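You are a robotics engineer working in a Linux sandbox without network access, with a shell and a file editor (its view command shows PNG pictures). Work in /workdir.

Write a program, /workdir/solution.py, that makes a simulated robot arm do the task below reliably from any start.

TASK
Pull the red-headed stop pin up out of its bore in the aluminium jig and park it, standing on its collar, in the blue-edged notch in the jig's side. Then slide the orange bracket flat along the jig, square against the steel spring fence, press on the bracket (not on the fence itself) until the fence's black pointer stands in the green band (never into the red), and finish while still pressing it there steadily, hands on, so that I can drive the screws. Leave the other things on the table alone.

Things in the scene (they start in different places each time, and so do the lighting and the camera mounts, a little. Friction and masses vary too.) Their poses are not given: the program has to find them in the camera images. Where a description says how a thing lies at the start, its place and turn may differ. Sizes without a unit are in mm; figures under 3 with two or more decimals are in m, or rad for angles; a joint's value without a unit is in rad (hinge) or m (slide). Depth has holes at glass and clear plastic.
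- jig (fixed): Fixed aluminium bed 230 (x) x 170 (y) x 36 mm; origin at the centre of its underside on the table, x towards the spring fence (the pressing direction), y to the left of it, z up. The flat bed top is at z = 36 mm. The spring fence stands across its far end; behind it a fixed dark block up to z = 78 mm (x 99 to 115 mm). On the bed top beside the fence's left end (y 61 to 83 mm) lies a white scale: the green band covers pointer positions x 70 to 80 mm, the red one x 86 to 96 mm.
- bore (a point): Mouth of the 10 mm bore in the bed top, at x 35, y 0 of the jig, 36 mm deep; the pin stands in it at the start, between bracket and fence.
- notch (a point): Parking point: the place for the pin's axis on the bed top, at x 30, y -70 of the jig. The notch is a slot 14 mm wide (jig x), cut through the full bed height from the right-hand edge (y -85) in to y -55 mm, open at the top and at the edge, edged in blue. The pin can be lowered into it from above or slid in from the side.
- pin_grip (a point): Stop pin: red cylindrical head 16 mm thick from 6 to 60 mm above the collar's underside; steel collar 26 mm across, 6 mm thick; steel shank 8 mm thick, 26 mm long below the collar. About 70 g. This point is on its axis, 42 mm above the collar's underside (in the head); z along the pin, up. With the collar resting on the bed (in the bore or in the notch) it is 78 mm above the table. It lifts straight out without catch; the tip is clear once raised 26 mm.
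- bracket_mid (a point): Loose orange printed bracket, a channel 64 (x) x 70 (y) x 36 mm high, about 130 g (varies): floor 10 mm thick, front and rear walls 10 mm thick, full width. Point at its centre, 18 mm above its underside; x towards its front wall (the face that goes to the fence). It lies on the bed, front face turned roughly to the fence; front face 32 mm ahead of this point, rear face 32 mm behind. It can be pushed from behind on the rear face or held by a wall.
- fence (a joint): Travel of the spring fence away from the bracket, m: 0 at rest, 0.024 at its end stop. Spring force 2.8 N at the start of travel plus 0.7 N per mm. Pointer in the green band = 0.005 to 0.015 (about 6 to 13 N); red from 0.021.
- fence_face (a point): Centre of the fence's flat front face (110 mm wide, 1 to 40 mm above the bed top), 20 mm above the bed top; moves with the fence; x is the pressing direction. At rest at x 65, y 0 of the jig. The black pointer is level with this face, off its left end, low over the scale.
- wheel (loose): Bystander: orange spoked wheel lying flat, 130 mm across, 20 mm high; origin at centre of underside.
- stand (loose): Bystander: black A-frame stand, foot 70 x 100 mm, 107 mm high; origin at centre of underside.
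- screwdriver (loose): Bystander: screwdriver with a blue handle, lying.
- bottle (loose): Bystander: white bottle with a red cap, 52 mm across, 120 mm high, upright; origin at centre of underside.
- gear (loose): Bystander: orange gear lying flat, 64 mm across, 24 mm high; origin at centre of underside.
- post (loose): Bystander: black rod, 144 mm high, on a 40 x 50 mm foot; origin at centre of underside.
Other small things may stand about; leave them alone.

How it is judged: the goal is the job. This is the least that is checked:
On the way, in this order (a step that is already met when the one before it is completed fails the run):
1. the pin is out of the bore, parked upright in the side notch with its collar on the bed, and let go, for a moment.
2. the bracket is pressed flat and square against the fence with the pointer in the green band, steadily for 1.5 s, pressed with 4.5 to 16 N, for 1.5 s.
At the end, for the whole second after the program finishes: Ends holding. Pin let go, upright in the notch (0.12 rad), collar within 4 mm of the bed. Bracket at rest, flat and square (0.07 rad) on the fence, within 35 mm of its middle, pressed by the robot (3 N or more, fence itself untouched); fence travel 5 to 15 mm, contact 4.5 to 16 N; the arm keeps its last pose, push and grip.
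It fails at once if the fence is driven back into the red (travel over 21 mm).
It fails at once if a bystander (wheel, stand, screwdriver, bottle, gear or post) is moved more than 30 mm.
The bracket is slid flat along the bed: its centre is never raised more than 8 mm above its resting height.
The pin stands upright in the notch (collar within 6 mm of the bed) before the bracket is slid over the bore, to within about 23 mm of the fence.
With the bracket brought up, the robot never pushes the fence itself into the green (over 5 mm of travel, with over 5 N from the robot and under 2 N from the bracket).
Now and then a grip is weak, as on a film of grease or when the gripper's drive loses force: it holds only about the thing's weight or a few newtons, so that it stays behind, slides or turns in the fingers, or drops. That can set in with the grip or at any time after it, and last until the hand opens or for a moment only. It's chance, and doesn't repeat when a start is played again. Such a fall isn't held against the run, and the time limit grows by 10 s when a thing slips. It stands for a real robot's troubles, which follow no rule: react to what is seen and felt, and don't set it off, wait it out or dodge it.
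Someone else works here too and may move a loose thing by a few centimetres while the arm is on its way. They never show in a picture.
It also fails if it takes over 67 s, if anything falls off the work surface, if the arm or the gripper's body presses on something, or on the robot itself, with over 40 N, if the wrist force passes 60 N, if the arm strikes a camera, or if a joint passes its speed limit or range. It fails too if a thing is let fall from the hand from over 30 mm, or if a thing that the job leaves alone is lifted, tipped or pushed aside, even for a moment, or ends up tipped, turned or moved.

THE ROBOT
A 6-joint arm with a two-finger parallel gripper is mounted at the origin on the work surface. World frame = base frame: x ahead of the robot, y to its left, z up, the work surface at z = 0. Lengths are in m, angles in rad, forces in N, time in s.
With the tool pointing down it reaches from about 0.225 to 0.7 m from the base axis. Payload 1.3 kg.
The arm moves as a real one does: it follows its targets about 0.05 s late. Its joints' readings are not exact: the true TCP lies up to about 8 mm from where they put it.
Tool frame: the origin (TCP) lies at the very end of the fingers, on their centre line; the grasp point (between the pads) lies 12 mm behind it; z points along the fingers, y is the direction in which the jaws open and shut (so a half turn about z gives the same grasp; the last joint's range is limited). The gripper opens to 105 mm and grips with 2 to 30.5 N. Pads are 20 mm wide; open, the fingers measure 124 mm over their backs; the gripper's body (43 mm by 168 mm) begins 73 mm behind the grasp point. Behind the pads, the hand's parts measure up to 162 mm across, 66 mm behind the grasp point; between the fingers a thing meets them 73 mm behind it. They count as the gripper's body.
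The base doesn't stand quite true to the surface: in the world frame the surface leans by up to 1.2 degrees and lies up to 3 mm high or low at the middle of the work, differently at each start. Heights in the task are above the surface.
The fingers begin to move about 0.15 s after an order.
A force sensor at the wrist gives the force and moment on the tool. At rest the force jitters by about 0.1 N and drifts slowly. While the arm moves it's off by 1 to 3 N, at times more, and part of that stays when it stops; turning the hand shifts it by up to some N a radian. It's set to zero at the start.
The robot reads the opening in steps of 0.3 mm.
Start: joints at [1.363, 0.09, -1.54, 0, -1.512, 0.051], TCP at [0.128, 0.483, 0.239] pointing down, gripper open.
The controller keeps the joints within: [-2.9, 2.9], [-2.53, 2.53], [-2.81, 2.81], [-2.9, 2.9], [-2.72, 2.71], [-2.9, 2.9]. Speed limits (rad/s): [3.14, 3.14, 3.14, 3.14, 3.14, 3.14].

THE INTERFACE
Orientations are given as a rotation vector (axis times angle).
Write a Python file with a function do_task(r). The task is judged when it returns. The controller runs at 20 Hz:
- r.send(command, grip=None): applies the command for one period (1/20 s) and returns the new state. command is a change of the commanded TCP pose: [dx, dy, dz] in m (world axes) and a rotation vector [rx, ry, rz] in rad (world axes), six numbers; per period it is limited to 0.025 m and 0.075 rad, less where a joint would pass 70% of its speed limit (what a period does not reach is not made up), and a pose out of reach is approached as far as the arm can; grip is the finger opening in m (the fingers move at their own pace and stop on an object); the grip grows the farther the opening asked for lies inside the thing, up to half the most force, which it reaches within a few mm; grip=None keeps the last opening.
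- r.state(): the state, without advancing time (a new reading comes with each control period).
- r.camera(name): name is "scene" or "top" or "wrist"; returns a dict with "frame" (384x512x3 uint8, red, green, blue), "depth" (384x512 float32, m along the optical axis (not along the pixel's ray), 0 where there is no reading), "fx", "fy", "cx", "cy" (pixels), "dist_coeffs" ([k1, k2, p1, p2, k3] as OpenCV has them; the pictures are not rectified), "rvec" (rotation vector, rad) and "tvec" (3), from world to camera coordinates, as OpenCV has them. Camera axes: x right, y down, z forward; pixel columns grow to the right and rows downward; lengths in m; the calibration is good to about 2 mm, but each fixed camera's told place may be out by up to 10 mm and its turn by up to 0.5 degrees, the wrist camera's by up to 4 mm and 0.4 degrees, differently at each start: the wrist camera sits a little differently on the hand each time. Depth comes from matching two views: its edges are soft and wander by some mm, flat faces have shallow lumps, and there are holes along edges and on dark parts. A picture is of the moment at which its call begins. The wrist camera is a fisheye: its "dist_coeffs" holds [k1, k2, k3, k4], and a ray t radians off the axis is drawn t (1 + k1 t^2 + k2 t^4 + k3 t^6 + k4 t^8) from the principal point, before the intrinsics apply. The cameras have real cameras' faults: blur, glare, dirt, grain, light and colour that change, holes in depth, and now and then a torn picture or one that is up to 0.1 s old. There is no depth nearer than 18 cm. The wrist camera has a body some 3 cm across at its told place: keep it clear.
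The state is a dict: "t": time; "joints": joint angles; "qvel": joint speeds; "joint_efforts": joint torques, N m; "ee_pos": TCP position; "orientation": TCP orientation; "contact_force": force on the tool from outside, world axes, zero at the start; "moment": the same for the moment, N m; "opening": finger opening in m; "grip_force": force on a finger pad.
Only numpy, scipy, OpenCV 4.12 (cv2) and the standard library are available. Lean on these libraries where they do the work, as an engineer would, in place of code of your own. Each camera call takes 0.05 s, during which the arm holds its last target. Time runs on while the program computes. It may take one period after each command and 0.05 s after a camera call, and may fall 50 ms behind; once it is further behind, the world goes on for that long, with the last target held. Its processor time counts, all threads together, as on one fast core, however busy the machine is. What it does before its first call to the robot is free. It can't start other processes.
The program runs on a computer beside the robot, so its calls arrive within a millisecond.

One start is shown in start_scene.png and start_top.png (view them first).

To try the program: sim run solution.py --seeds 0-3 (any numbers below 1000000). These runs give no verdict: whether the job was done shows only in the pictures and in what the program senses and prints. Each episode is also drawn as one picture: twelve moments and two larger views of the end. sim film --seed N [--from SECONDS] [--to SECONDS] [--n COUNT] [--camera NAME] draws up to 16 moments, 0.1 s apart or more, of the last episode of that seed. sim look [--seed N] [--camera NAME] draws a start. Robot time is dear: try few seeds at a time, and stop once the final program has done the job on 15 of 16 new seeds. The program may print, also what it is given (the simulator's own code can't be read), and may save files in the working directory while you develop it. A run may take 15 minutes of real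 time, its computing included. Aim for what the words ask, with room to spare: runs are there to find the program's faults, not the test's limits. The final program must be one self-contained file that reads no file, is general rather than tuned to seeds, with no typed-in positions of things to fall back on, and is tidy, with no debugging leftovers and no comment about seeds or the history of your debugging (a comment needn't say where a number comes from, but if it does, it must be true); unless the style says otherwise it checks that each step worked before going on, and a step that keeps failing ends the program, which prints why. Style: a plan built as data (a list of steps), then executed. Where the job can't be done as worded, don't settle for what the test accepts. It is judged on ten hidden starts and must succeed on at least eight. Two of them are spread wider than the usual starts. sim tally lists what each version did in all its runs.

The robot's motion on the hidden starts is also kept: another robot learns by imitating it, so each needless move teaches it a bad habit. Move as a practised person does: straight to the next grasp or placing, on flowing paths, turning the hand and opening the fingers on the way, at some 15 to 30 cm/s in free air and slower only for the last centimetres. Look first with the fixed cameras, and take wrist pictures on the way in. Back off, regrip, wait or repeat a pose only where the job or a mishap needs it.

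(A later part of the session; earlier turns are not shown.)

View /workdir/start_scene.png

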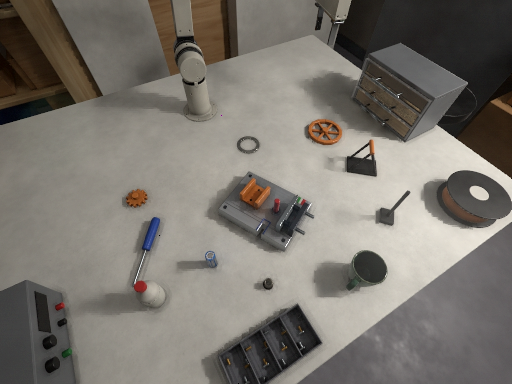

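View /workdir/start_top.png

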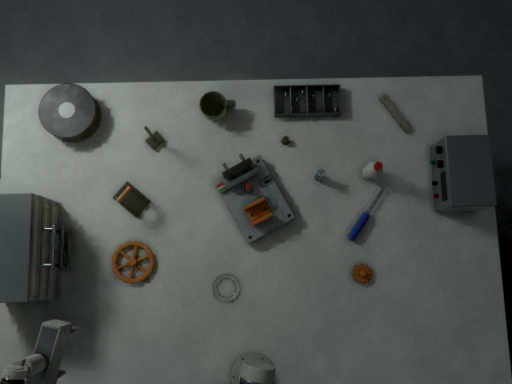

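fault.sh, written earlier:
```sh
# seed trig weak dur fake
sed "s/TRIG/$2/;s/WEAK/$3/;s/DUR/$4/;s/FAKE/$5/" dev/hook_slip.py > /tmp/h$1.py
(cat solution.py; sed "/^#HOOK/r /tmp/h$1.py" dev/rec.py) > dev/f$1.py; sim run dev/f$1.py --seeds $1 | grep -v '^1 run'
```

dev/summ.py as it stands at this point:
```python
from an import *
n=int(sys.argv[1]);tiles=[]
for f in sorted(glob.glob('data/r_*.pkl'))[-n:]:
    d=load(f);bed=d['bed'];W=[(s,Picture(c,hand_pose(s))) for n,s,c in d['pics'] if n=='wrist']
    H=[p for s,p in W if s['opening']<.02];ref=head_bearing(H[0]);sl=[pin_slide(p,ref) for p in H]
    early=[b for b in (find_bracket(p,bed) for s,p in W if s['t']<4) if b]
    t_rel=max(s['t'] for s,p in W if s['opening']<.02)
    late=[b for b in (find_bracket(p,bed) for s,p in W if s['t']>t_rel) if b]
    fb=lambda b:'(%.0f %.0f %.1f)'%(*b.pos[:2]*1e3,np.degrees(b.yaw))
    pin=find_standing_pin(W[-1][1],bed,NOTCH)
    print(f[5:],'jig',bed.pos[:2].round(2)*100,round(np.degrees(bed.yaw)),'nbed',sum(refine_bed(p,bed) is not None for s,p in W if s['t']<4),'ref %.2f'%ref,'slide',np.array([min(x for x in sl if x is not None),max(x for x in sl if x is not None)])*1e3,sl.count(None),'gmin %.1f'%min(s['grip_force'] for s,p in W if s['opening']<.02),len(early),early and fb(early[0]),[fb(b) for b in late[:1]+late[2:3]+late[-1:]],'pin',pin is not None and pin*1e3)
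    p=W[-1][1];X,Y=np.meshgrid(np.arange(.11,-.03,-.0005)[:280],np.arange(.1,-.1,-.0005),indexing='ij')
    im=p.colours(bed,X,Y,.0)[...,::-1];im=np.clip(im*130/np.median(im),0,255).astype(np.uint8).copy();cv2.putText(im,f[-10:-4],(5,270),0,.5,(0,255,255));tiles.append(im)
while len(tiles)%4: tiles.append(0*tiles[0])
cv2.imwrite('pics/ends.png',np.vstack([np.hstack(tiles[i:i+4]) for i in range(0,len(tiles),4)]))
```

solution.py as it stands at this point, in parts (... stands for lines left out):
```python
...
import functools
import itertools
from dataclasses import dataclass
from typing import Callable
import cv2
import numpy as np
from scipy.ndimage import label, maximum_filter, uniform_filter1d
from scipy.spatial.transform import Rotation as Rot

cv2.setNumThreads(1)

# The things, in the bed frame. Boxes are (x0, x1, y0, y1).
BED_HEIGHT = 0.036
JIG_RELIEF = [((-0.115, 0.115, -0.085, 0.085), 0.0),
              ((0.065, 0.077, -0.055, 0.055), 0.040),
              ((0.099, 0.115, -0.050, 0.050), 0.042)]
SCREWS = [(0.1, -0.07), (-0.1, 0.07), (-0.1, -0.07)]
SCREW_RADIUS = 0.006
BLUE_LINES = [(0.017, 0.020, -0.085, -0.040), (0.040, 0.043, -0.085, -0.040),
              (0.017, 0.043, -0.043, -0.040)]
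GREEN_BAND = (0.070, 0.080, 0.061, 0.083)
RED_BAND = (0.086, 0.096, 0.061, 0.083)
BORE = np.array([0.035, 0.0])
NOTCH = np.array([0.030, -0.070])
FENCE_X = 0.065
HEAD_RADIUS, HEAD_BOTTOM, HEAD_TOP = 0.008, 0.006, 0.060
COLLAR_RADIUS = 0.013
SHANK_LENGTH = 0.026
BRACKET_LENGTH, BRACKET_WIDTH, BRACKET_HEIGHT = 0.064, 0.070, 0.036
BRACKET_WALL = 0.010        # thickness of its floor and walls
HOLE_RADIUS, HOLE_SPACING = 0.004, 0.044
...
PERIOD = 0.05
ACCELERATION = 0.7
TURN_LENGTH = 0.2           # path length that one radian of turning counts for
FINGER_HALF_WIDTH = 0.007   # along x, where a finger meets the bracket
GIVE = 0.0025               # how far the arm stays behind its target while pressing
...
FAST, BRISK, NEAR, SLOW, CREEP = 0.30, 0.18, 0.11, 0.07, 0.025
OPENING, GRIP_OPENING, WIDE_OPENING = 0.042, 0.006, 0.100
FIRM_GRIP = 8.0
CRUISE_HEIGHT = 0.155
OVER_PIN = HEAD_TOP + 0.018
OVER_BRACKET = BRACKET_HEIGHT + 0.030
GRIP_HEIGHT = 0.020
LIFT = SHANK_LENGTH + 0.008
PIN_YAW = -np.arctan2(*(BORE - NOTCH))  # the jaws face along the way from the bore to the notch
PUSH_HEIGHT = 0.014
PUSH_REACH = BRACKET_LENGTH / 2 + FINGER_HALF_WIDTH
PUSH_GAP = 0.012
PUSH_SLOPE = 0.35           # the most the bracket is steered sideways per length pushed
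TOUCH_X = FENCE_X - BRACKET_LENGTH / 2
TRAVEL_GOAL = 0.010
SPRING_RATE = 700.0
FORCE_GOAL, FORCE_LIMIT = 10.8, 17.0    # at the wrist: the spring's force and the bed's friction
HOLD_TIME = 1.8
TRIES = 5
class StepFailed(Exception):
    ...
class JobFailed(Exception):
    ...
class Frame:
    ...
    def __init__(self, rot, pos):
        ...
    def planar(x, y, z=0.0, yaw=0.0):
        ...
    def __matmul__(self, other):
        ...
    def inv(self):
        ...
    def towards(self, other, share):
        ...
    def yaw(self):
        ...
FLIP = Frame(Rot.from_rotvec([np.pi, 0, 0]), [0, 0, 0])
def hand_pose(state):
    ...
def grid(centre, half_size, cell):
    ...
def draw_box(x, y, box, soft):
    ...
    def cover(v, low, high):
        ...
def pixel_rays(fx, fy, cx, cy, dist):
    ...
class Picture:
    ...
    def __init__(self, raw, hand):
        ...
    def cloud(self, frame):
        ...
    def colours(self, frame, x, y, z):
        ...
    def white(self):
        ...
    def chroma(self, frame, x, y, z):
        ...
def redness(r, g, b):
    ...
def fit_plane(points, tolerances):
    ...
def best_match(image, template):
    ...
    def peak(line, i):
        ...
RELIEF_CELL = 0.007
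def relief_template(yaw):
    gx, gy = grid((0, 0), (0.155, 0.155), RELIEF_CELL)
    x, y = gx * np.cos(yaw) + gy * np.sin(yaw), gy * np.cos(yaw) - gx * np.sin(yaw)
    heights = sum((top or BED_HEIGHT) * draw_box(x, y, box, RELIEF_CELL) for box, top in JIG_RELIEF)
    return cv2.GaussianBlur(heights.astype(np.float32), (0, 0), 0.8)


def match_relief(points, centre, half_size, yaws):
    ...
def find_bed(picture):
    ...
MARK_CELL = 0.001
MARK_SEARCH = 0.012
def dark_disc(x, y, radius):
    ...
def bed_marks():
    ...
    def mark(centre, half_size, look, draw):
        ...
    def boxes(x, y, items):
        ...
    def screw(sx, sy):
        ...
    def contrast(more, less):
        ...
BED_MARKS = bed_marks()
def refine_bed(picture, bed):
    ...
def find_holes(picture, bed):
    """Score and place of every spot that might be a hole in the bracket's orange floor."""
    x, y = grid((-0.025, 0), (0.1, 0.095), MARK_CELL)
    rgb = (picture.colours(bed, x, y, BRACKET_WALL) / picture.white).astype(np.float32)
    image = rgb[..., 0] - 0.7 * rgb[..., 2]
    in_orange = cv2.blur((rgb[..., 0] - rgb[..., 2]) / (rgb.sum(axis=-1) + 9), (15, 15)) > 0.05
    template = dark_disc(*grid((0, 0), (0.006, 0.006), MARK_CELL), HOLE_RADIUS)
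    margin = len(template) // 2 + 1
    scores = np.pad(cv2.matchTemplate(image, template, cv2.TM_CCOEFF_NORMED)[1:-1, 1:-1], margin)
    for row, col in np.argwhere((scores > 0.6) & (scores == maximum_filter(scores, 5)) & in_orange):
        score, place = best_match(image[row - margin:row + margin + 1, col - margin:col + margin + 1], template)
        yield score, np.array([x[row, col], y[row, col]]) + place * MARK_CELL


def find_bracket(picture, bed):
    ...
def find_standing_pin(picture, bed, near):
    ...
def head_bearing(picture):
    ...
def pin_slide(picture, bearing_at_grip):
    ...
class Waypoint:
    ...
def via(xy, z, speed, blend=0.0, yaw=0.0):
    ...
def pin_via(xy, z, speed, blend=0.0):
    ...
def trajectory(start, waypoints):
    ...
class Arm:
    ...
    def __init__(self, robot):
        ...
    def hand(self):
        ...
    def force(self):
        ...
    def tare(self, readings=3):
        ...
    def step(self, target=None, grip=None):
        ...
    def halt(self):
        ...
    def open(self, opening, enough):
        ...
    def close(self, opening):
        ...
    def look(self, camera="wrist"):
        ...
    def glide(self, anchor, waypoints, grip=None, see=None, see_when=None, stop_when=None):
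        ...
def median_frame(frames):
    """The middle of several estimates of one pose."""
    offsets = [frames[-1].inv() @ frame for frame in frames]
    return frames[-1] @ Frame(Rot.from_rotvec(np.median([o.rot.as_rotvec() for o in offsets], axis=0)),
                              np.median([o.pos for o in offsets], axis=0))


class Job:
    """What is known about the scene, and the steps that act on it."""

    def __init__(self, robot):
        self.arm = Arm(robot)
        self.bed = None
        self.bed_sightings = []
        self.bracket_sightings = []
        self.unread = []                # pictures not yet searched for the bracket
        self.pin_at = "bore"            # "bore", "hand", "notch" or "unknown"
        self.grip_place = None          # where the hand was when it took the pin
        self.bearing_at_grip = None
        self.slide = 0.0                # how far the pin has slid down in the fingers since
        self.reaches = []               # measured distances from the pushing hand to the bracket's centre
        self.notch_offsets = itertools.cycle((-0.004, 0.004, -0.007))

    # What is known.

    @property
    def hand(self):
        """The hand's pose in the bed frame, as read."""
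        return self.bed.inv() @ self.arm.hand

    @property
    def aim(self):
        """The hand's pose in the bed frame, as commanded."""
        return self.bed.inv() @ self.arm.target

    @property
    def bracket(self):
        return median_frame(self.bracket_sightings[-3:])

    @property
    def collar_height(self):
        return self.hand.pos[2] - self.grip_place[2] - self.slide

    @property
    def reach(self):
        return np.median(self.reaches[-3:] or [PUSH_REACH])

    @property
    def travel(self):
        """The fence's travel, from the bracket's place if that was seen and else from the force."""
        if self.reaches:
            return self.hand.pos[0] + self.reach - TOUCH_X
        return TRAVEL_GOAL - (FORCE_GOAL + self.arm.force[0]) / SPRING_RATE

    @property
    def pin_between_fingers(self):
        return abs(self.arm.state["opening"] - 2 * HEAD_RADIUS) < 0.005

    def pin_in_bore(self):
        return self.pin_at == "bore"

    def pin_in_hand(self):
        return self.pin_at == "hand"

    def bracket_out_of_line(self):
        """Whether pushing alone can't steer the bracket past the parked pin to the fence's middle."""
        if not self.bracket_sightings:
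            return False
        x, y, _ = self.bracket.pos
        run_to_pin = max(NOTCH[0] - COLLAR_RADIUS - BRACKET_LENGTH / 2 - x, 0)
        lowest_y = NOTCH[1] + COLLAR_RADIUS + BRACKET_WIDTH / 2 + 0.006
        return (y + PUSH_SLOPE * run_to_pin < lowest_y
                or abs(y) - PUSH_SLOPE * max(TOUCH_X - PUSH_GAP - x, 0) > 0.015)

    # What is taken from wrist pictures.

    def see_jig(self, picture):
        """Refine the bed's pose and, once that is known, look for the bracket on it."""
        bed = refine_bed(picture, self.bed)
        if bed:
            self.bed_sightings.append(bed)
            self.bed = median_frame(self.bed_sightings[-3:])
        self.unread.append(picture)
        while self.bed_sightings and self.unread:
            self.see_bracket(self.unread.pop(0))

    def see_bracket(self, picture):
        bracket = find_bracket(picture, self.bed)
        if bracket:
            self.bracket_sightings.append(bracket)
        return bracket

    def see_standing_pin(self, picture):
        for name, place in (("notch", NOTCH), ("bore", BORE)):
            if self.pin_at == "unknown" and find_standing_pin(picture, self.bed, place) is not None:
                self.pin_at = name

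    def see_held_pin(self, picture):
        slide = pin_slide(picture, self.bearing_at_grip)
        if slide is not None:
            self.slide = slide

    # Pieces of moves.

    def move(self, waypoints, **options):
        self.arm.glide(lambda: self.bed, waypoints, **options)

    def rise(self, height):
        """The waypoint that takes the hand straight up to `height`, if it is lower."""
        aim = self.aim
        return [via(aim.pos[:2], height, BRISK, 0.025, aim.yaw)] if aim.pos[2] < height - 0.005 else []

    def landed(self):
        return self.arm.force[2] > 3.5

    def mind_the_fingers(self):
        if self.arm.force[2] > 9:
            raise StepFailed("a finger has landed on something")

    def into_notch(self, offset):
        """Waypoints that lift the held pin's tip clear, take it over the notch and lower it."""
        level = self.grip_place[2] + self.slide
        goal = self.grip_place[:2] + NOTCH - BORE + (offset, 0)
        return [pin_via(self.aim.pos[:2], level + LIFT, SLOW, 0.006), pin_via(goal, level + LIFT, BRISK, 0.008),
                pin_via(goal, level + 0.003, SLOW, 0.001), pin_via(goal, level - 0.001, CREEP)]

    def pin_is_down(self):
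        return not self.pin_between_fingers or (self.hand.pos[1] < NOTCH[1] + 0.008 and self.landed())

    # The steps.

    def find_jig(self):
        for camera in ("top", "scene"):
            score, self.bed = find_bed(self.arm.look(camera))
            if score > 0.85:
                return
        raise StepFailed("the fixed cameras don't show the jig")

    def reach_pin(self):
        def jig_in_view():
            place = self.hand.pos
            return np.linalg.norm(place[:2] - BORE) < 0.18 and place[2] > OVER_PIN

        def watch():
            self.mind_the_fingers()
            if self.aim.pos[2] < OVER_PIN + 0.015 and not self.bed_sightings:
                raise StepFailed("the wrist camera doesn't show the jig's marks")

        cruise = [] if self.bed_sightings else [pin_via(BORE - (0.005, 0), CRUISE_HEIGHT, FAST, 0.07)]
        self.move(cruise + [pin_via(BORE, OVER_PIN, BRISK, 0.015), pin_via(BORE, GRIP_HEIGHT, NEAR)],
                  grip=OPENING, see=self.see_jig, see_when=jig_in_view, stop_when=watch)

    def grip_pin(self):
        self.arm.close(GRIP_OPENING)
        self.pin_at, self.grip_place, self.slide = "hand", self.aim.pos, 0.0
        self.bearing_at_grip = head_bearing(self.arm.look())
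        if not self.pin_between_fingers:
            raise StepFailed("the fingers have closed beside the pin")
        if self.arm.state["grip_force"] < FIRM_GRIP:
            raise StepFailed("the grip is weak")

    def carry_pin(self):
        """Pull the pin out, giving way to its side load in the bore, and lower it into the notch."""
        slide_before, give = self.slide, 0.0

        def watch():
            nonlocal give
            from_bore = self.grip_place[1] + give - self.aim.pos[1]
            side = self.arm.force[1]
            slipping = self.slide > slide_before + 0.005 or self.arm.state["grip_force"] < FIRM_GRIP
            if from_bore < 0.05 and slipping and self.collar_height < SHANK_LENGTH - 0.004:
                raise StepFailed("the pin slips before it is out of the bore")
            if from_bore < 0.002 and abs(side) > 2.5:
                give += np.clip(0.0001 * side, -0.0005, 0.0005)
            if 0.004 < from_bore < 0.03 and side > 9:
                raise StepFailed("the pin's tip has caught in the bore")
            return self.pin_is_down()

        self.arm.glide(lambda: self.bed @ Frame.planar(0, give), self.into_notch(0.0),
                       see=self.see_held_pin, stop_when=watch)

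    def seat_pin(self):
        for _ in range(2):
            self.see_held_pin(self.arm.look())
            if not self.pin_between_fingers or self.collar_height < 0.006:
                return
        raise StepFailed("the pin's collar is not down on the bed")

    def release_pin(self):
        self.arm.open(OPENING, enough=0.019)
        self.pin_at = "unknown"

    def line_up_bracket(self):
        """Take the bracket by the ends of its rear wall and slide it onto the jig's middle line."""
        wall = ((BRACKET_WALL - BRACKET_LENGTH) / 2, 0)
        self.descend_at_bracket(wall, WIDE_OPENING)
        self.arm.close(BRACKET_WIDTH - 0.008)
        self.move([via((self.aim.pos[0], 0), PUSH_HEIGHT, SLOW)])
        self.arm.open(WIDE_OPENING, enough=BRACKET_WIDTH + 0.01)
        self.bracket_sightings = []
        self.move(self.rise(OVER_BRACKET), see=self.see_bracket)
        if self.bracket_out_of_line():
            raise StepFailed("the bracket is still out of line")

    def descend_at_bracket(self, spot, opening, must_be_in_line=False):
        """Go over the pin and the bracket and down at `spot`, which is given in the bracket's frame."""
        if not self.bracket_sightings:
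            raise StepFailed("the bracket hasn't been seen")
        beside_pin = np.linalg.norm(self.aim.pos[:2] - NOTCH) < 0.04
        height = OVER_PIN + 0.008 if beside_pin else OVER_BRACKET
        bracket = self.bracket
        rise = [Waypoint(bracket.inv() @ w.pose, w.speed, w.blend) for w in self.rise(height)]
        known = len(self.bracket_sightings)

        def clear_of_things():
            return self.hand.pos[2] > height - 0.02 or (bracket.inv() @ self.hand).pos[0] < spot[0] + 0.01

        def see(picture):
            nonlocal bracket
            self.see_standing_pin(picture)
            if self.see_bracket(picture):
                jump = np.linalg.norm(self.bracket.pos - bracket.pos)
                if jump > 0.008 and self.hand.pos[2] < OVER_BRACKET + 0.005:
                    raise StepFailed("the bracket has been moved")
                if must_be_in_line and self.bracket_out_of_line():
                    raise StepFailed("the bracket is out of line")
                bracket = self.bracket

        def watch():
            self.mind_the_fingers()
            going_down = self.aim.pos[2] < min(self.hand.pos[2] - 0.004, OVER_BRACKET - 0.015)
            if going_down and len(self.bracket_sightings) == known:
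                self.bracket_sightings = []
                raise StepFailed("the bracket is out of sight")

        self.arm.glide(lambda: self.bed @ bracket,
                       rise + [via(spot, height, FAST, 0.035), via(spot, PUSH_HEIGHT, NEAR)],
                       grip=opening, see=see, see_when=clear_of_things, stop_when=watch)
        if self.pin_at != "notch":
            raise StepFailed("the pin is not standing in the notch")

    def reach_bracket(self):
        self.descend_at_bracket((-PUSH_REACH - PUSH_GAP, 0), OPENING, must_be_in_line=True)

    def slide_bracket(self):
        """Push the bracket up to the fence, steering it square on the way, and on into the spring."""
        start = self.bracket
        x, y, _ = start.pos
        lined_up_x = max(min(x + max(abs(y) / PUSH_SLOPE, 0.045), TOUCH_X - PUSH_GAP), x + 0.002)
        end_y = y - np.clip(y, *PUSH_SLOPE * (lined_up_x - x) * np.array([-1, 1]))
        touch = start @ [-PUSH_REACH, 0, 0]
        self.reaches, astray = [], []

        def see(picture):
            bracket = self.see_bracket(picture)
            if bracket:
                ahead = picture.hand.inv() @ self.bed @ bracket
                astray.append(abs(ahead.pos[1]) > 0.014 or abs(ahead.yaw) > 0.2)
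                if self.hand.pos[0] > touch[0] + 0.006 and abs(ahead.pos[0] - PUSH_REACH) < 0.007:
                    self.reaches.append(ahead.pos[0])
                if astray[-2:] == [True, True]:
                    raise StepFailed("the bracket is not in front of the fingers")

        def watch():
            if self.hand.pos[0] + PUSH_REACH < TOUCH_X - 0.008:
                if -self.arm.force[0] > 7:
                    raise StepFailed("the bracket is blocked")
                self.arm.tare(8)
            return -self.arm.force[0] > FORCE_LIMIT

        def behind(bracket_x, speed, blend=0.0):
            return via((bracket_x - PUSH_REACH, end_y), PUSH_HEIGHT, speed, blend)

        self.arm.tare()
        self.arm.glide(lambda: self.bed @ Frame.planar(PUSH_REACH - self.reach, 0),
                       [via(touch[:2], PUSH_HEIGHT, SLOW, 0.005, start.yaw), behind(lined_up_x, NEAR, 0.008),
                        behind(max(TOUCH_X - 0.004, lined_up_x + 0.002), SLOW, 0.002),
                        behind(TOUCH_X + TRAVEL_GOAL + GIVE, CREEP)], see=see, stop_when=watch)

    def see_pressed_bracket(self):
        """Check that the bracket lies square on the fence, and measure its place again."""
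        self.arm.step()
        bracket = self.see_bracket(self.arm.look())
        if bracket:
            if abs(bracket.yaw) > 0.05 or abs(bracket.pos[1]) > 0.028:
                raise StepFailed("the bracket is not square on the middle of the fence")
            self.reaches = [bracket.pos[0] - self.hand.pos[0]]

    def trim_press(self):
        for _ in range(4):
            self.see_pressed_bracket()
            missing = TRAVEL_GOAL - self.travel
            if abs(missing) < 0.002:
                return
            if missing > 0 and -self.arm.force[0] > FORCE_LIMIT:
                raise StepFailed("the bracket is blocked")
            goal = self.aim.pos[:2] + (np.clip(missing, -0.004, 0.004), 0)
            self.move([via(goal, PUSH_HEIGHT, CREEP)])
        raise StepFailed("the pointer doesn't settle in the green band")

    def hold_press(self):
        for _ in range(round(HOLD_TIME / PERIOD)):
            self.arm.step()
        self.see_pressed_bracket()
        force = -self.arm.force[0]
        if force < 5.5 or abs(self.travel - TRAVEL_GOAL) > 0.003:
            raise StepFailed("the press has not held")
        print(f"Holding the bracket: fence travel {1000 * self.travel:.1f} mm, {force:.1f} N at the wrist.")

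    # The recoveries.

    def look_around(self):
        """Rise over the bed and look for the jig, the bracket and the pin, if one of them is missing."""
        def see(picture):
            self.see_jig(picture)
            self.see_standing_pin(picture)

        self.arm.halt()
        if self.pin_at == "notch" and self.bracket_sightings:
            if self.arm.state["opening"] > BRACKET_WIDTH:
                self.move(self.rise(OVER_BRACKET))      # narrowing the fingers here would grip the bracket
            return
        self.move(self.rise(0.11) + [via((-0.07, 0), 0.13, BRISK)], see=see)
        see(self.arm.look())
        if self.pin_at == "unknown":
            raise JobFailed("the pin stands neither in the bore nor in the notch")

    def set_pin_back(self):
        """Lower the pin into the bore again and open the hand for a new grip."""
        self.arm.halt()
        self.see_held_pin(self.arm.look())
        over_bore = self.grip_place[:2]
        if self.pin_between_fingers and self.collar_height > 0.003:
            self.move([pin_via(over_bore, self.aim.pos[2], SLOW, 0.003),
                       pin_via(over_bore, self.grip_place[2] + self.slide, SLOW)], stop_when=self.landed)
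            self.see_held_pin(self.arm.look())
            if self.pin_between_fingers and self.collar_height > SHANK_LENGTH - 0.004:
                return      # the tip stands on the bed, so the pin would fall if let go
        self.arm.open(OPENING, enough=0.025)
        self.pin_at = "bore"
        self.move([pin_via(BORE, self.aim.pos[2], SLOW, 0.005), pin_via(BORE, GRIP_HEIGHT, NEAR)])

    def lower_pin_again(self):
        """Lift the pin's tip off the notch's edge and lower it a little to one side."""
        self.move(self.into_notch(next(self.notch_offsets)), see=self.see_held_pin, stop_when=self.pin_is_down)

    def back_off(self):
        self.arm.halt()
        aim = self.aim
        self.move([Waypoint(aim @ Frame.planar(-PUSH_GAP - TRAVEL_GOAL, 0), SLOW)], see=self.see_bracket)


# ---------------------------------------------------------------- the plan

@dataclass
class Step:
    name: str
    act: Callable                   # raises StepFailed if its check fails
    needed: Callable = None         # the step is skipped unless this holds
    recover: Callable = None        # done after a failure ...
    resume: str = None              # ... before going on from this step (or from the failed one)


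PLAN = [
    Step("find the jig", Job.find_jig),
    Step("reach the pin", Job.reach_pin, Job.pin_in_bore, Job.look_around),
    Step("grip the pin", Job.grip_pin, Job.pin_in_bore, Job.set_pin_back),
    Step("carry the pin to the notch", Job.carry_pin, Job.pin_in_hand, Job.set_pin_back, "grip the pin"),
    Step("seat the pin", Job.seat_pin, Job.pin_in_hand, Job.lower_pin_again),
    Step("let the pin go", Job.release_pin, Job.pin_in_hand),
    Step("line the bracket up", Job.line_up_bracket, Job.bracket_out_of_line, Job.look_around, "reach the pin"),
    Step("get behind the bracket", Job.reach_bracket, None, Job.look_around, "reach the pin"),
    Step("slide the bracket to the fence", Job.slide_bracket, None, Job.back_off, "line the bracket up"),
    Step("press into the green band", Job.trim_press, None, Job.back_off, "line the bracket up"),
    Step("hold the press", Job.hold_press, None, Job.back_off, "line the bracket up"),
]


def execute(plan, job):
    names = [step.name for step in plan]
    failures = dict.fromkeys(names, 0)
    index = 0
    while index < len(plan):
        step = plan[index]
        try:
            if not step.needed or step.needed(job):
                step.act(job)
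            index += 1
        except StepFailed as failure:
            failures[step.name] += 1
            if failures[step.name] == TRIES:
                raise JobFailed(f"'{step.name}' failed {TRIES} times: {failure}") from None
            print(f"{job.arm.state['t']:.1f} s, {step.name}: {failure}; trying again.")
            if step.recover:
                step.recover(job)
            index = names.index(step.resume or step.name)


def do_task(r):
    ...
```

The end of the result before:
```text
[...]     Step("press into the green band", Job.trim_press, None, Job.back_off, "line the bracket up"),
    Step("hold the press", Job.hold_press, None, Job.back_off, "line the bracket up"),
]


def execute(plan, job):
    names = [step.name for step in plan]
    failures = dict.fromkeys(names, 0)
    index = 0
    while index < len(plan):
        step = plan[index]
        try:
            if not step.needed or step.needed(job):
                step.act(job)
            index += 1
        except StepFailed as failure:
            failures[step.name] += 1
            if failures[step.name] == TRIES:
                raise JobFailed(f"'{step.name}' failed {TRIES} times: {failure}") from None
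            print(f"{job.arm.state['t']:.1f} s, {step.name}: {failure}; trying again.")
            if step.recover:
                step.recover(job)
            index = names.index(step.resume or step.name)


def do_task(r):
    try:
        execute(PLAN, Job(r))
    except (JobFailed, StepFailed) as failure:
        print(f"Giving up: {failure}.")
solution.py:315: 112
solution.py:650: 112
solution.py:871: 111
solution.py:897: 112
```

```bash
cd /workdir; python - <<'E'
s=open('solution.py').read()
def rep(a,b):
    global s
    assert a in s,a
    s=s.replace(a,b)
rep("from_bore < 0.05 and slipping","from_bore < 0.025 and slipping")
rep("JIG_RELIEF = [((-0.115, 0.115, -0.085, 0.085), 0.0),\n              ((0.065, 0.077, -0.055, 0.055), 0.040),\n              ((0.099, 0.115, -0.050, 0.050), 0.042)]",
"JIG_RELIEF = [((-0.115, 0.115, -0.085, 0.085), BED_HEIGHT),     # box and height of the bed,\n              ((0.065, 0.077, -0.055, 0.055), 0.040),           # the fence on it\n              ((0.099, 0.115, -0.050, 0.050), 0.042)]           # and the block behind that")
rep("sum((top or BED_HEIGHT) * draw_box(x, y, box, RELIEF_CELL) for box, top in","sum(height * draw_box(x, y, box, RELIEF_CELL) for box, height in")
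rep('''            self.see_standing_pin(picture)
            if self.see_bracket''','''            self.see_standing_pin(picture)
            if self.pin_in_bore():
                raise StepFailed("the pin has stayed in the bore")
            if self.see_bracket''')
rep('''        score, place = best_match(image[row - margin:row + margin + 1, col - margin:col + margin + 1], template)
''','''        window = image[row - margin:row + margin + 1, col - margin:col + margin + 1]
        score, place = best_match(window, template)
''')
rep('''        return [pin_via(self.aim.pos[:2], level + LIFT, SLOW, 0.006), pin_via(goal, level + LIFT, BRISK, 0.008),
                pin_via(goal, level + 0.003, SLOW, 0.001), pin_via(goal, level - 0.001, CREEP)]''','''        return [pin_via(self.aim.pos[:2], level + LIFT, SLOW, 0.006),
                pin_via(goal, level + LIFT, BRISK, 0.008),
                pin_via(goal, level + 0.003, SLOW, 0.001),
                pin_via(goal, level - 0.001, CREEP)]''')
rep('''        self.move(self.into_notch(next(self.notch_offsets)), see=self.see_held_pin, stop_when=self.pin_is_down)''','''        path = self.into_notch(next(self.notch_offsets))
        self.move(path, see=self.see_held_pin, stop_when=self.pin_is_down)''')
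rep('''        aim = self.aim
        self.move([Waypoint(aim @ Frame.planar(-PUSH_GAP - TRAVEL_GOAL, 0), SLOW)], see=self.see_bracket)''','''        clear = self.aim @ Frame.planar(-PUSH_GAP - TRAVEL_GOAL, 0)
        self.move([Waypoint(clear, SLOW)], see=self.see_bracket)''')
rep('''    def back_off(self):
''','''    def back_off(self):
        """Draw the fingers straight back from the bracket."""
''')
i=s.index("PLAN = [");j=s.index("def execute")
s=s[:i]+'''PLAN = [
    Step("find the jig", Job.find_jig),
    Step("reach the pin", Job.reach_pin, needed=Job.pin_in_bore, recover=Job.look_around),
    Step("grip the pin", Job.grip_pin, needed=Job.pin_in_bore, recover=Job.set_pin_back),
    Step("carry the pin to the notch", Job.carry_pin, needed=Job.pin_in_hand,
         recover=Job.set_pin_back, resume="grip the pin"),
    Step("seat the pin", Job.seat_pin, needed=Job.pin_in_hand, recover=Job.lower_pin_again),
    Step("let the pin go", Job.release_pin, needed=Job.pin_in_hand),
    Step("line the bracket up", Job.line_up_bracket, needed=Job.bracket_out_of_line,
         recover=Job.look_around, resume="reach the pin"),
    Step("get behind the bracket", Job.reach_bracket, recover=Job.look_around, resume="reach the pin"),
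    Step("slide it to the fence", Job.slide_bracket, recover=Job.back_off, resume="line the bracket up"),
    Step("press into the green", Job.trim_press, recover=Job.back_off, resume="line the bracket up"),
    Step("hold the press", Job.hold_press, recover=Job.back_off, resume="line the bracket up"),
]


'''+s[j:]
open('solution.py','w').write(s)
E
cat > /tmp/hk.py <<'E'
_in=Job.into_notch;_n=[]
def _bad(self,o):
    _n.append(1);return _in(self,o+.0055)
Job.into_notch=_bad
_m=[]
def _trim(job):
    _m.append(1)
    if len(_m)==1: raise StepFailed('injected')
    Job.trim_press(job)
PLAN[9].act=_trim
E
(cat solution.py; sed "/^#HOOK/r /tmp/hk.py" dev/rec.py) > dev/f26.py; sim run dev/f26.py --seeds 26; sh dev/fault.sh 27 'd[2]>.016' 0.019 0.35 True; python dev/summ.py 2
```

```text
seed 26: ran (17.69 s, 0.34 s of it while the program computed)
  peaks (forces smoothed over 0.04 s; joint_speed as a share of its limit): {'wrist_N': 13.54, 'joint_speed': 0.44}
  printed:
    6.2 s, seat the pin: the pin's collar is not down on the bed; trying again.
    11.2 s, press into the green: injected; trying again.
    Holding the bracket: fence travel 9.1 mm, 10.3 N at the wrist.
    data/r_1799218834760.pkl
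seed 26 drawn, picture: /workdir/pics/film_48_26.png
1 run
seed 27: ran (16.78 s, 0.33 s of it while the program computed)
  peaks (forces smoothed over 0.04 s; joint_speed as a share of its limit): {'wrist_N': 14.97, 'joint_speed': 0.32}
  printed:
    fault on 4.85
    5.2 s, carry the pin to the notch: the pin slips before it is out of the bore; trying again.
    fault off 5.25
    Holding the bracket: fence travel 9.7 mm, 9.5 N at the wrist.
    data/r_1799218877257.pkl
seed 27 drawn, picture: /workdir/pics/film_49_27.png
r_1799218834760.pkl jig [ 52.0 -15.0] 13 nbed 8 ref 0.75 slide [-0.5  0.0] 0 gmin 15.2 5 (-44 -6 -2.0) ['(-43 -8 -2.3)', '(-43 -8 -2.2)', '(42 0 -0.1)'] pin [ 32.0 -70.4]
r_1799218877257.pkl jig [56.0 -1.0] -11 nbed 8 ref 0.77 slide [-0.0 45.5] 0 gmin 1.8 3 (-48 9 -5.3) ['(-49 9 -6.0)', '(-49 9 -4.8)', '(43 1 -0.2)'] pin [ 31.2 -68.9]
```

```bash
cd /workdir; sim run solution.py --seeds 1000-1007 | grep -v printed:
```

```text
seed 1000: ran (14.5 s)
  peaks (forces smoothed over 0.04 s; joint_speed as a share of its limit): {'wrist_N': 12.98, 'joint_speed': 0.23}
    4.4 s, carry the pin to the notch: the pin slips before it is out of the bore; trying again.
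    Holding the bracket: fence travel 9.2 mm, 10.1 N at the wrist.
seed 1001: ran (13.6 s)
  peaks (forces smoothed over 0.04 s; joint_speed as a share of its limit): {'wrist_N': 12.32, 'joint_speed': 0.44}
    Holding the bracket: fence travel 9.9 mm, 9.3 N at the wrist.
seed 1002: ran (13.45 s)
  peaks (forces smoothed over 0.04 s; joint_speed as a share of its limit): {'wrist_N': 12.63, 'joint_speed': 0.38}
    Holding the bracket: fence travel 9.8 mm, 9.9 N at the wrist.
seed 1003: ran (13.35 s)
  peaks (forces smoothed over 0.04 s; joint_speed as a share of its limit): {'wrist_N': 14.21, 'joint_speed': 0.42}
    Holding the bracket: fence travel 9.7 mm, 10.1 N at the wrist.
seed 1004: ran (13.65 s)
  peaks (forces smoothed over 0.04 s; joint_speed as a share of its limit): {'wrist_N': 13.64, 'joint_speed': 0.37}
    Holding the bracket: fence travel 9.9 mm, 9.1 N at the wrist.
seed 1005: ran (13.3 s)
  peaks (forces smoothed over 0.04 s; joint_speed as a share of its limit): {'wrist_N': 12.75, 'joint_speed': 0.47}
    Holding the bracket: fence travel 9.8 mm, 10.1 N at the wrist.
seed 1006: ran (13.7 s)
  peaks (forces smoothed over 0.04 s; joint_speed as a share of its limit): {'wrist_N': 13.87, 'joint_speed': 0.36}
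    Holding the bracket: fence travel 9.6 mm, 9.9 N at the wrist.
seed 1007: ran (14.85 s)
  peaks (forces smoothed over 0.04 s; joint_speed as a share of its limit): {'wrist_N': 14.77, 'joint_speed': 0.31}
    4.5 s, carry the pin to the notch: the pin slips before it is out of the bore; trying again.
    Holding the bracket: fence travel 9.6 mm, 10.6 N at the wrist.
seed 1000 drawn, picture: /workdir/pics/film_57_1000.png
seed 1001 drawn, picture: /workdir/pics/film_57_1001.png
seed 1002 drawn, picture: /workdir/pics/film_57_1002.png
seed 1003 drawn, picture: /workdir/pics/film_57_1003.png
seed 1004 drawn, picture: /workdir/pics/film_57_1004.png
seed 1005 drawn, picture: /workdir/pics/film_57_1005.png
seed 1006 drawn, picture: /workdir/pics/film_57_1006.png
seed 1007 drawn, picture: /workdir/pics/film_57_1007.png
8 run
```

```bash
cd /workdir; sim run solution.py --seeds 1008-1015 | grep -vE 'printed:|drawn'; sim tally | tail -2; python - <<'E'
import cv2,glob,numpy as np
T=[]
for s in range(1000,1016):
    im=cv2.imread(glob.glob('pics/film_*_%d.png'%s)[0]);t=cv2.resize(im[790:960,190:390],(400,340),interpolation=cv2.INTER_CUBIC)
    t=np.clip(t*(125/np.median(t)),0,255).astype(np.uint8);cv2.putText(t,str(s),(5,20),0,.6,(0,255,255),2);T.append(t)
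cv2.imwrite('pics/ends.png',np.vstack([np.hstack(T[i:i+4]) for i in range(0,16,4)]))
E
```

View /workdir/pics/ends.png

```text
seed 1008: ran (13.45 s)
  peaks (forces smoothed over 0.04 s; joint_speed as a share of its limit): {'wrist_N': 14.03, 'joint_speed': 0.4}
    Holding the bracket: fence travel 9.3 mm, 9.9 N at the wrist.
seed 1009: ran (13.95 s)
  peaks (forces smoothed over 0.04 s; joint_speed as a share of its limit): {'wrist_N': 13.25, 'joint_speed': 0.38}
    Holding the bracket: fence travel 9.6 mm, 9.4 N at the wrist.
seed 1010: ran (12.95 s)
  peaks (forces smoothed over 0.04 s; joint_speed as a share of its limit): {'wrist_N': 15.21, 'joint_speed': 0.41}
    Holding the bracket: fence travel 9.8 mm, 10.5 N at the wrist.
seed 1011: ran (13.35 s)
  peaks (forces smoothed over 0.04 s; joint_speed as a share of its limit): {'wrist_N': 13.14, 'joint_speed': 0.22}
    Holding the bracket: fence travel 9.1 mm, 9.6 N at the wrist.
seed 1012: ran (13.3 s)
  peaks (forces smoothed over 0.04 s; joint_speed as a share of its limit): {'wrist_N': 12.33, 'joint_speed': 0.48}
    Holding the bracket: fence travel 9.3 mm, 9.2 N at the wrist.
seed 1013: ran (15.2 s, 0.05 s of it while the program computed)
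  peaks (forces smoothed over 0.04 s; joint_speed as a share of its limit): {'wrist_N': 13.32, 'joint_speed': 0.4}
    5.0 s, carry the pin to the notch: the pin slips before it is out of the bore; trying again.
    Holding the bracket: fence travel 9.5 mm, 10.1 N at the wrist.
seed 1014: ran (13.0 s)
  peaks (forces smoothed over 0.04 s; joint_speed as a share of its limit): {'wrist_N': 12.91, 'joint_speed': 0.52}
    Holding the bracket: fence travel 9.8 mm, 10.3 N at the wrist.
seed 1015: ran (13.8 s)
  peaks (forces smoothed over 0.04 s; joint_speed as a share of its limit): {'wrist_N': 13.28, 'joint_speed': 0.32}
    Holding the bracket: fence travel 9.4 mm, 9.4 N at the wrist.
8 run
version 17, dev/f27.py: 1 runs, on seeds 27; peak wrist force 15 N, highest fall 9 mm, largest shift of a thing to be left alone 0 mm
version 18, solution.py as it stands: 16 runs, on seeds 1000-1015; peak wrist force 15 N, highest fall 0 mm, largest shift of a thing to be left alone 0 mm
```

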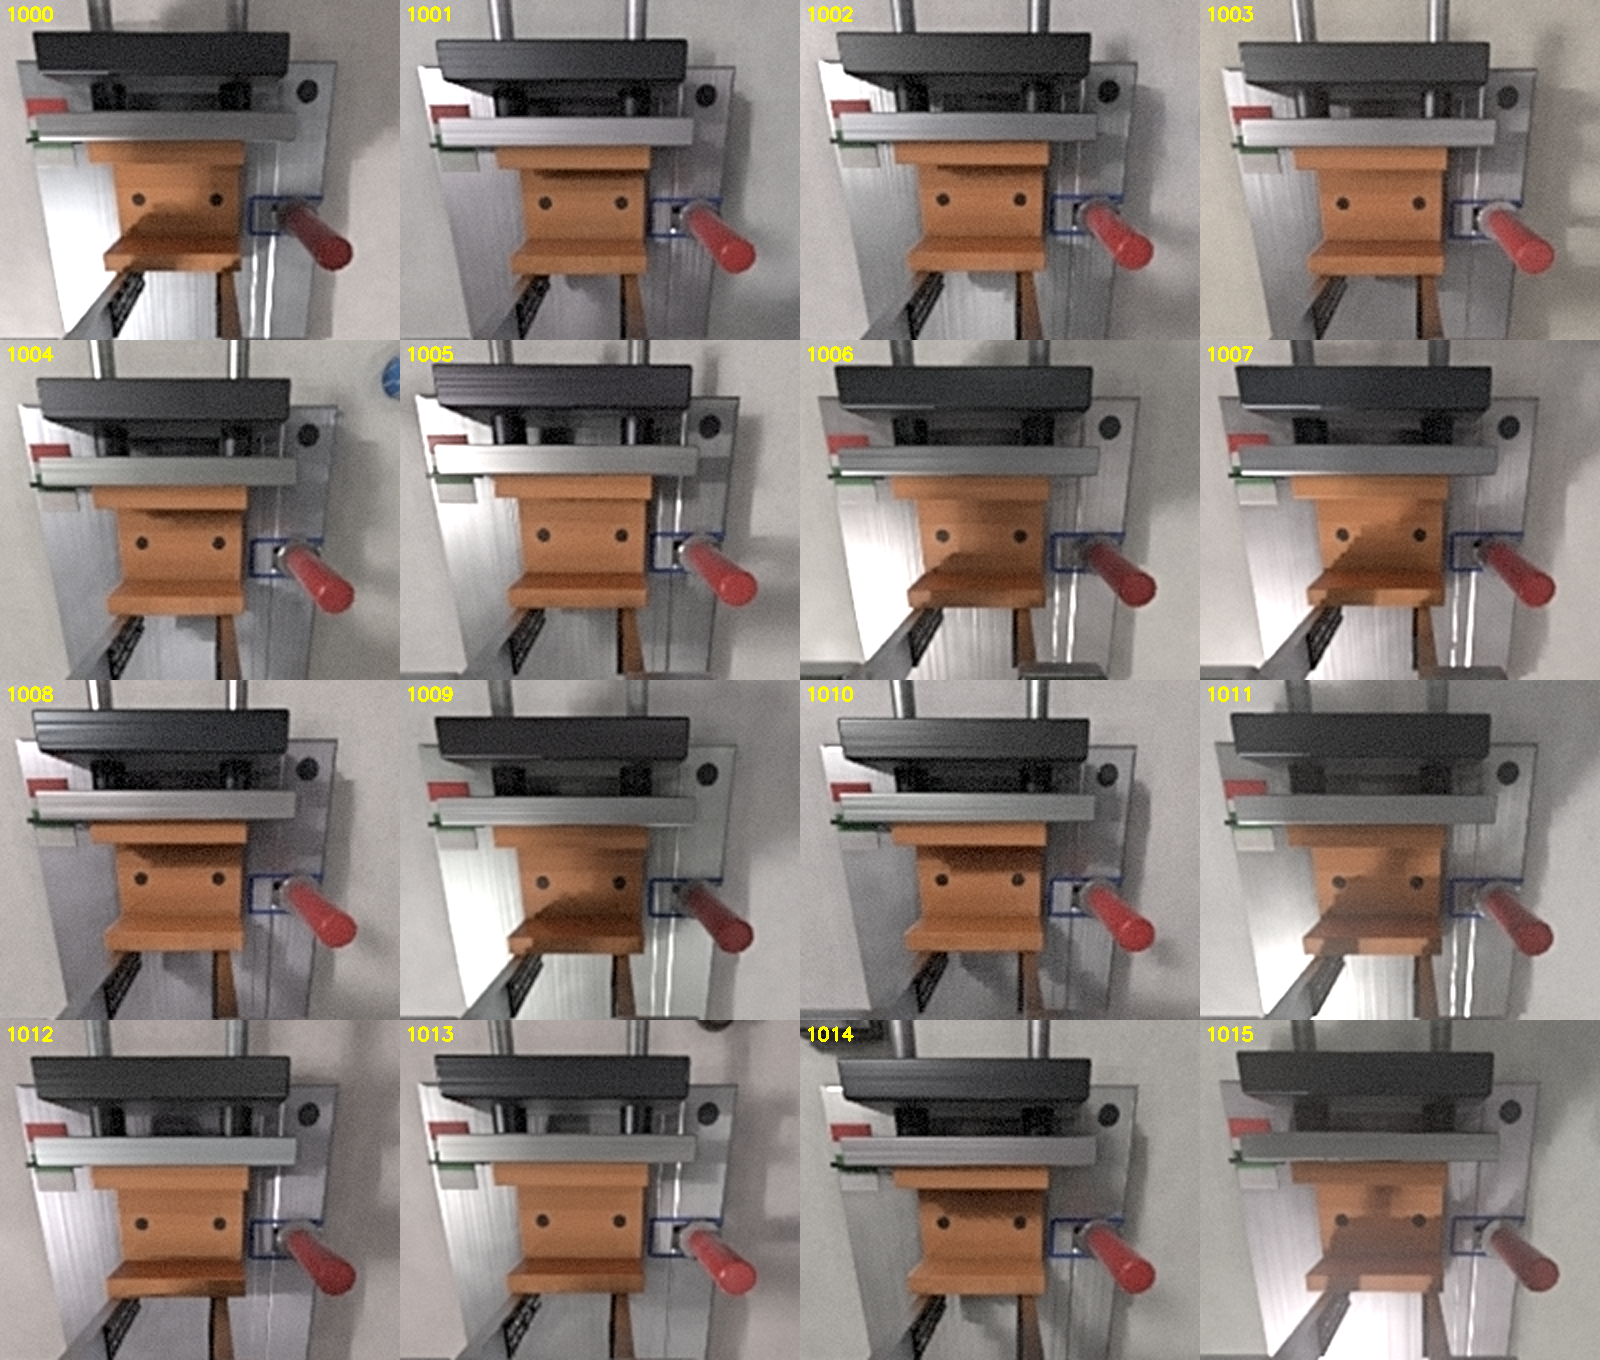

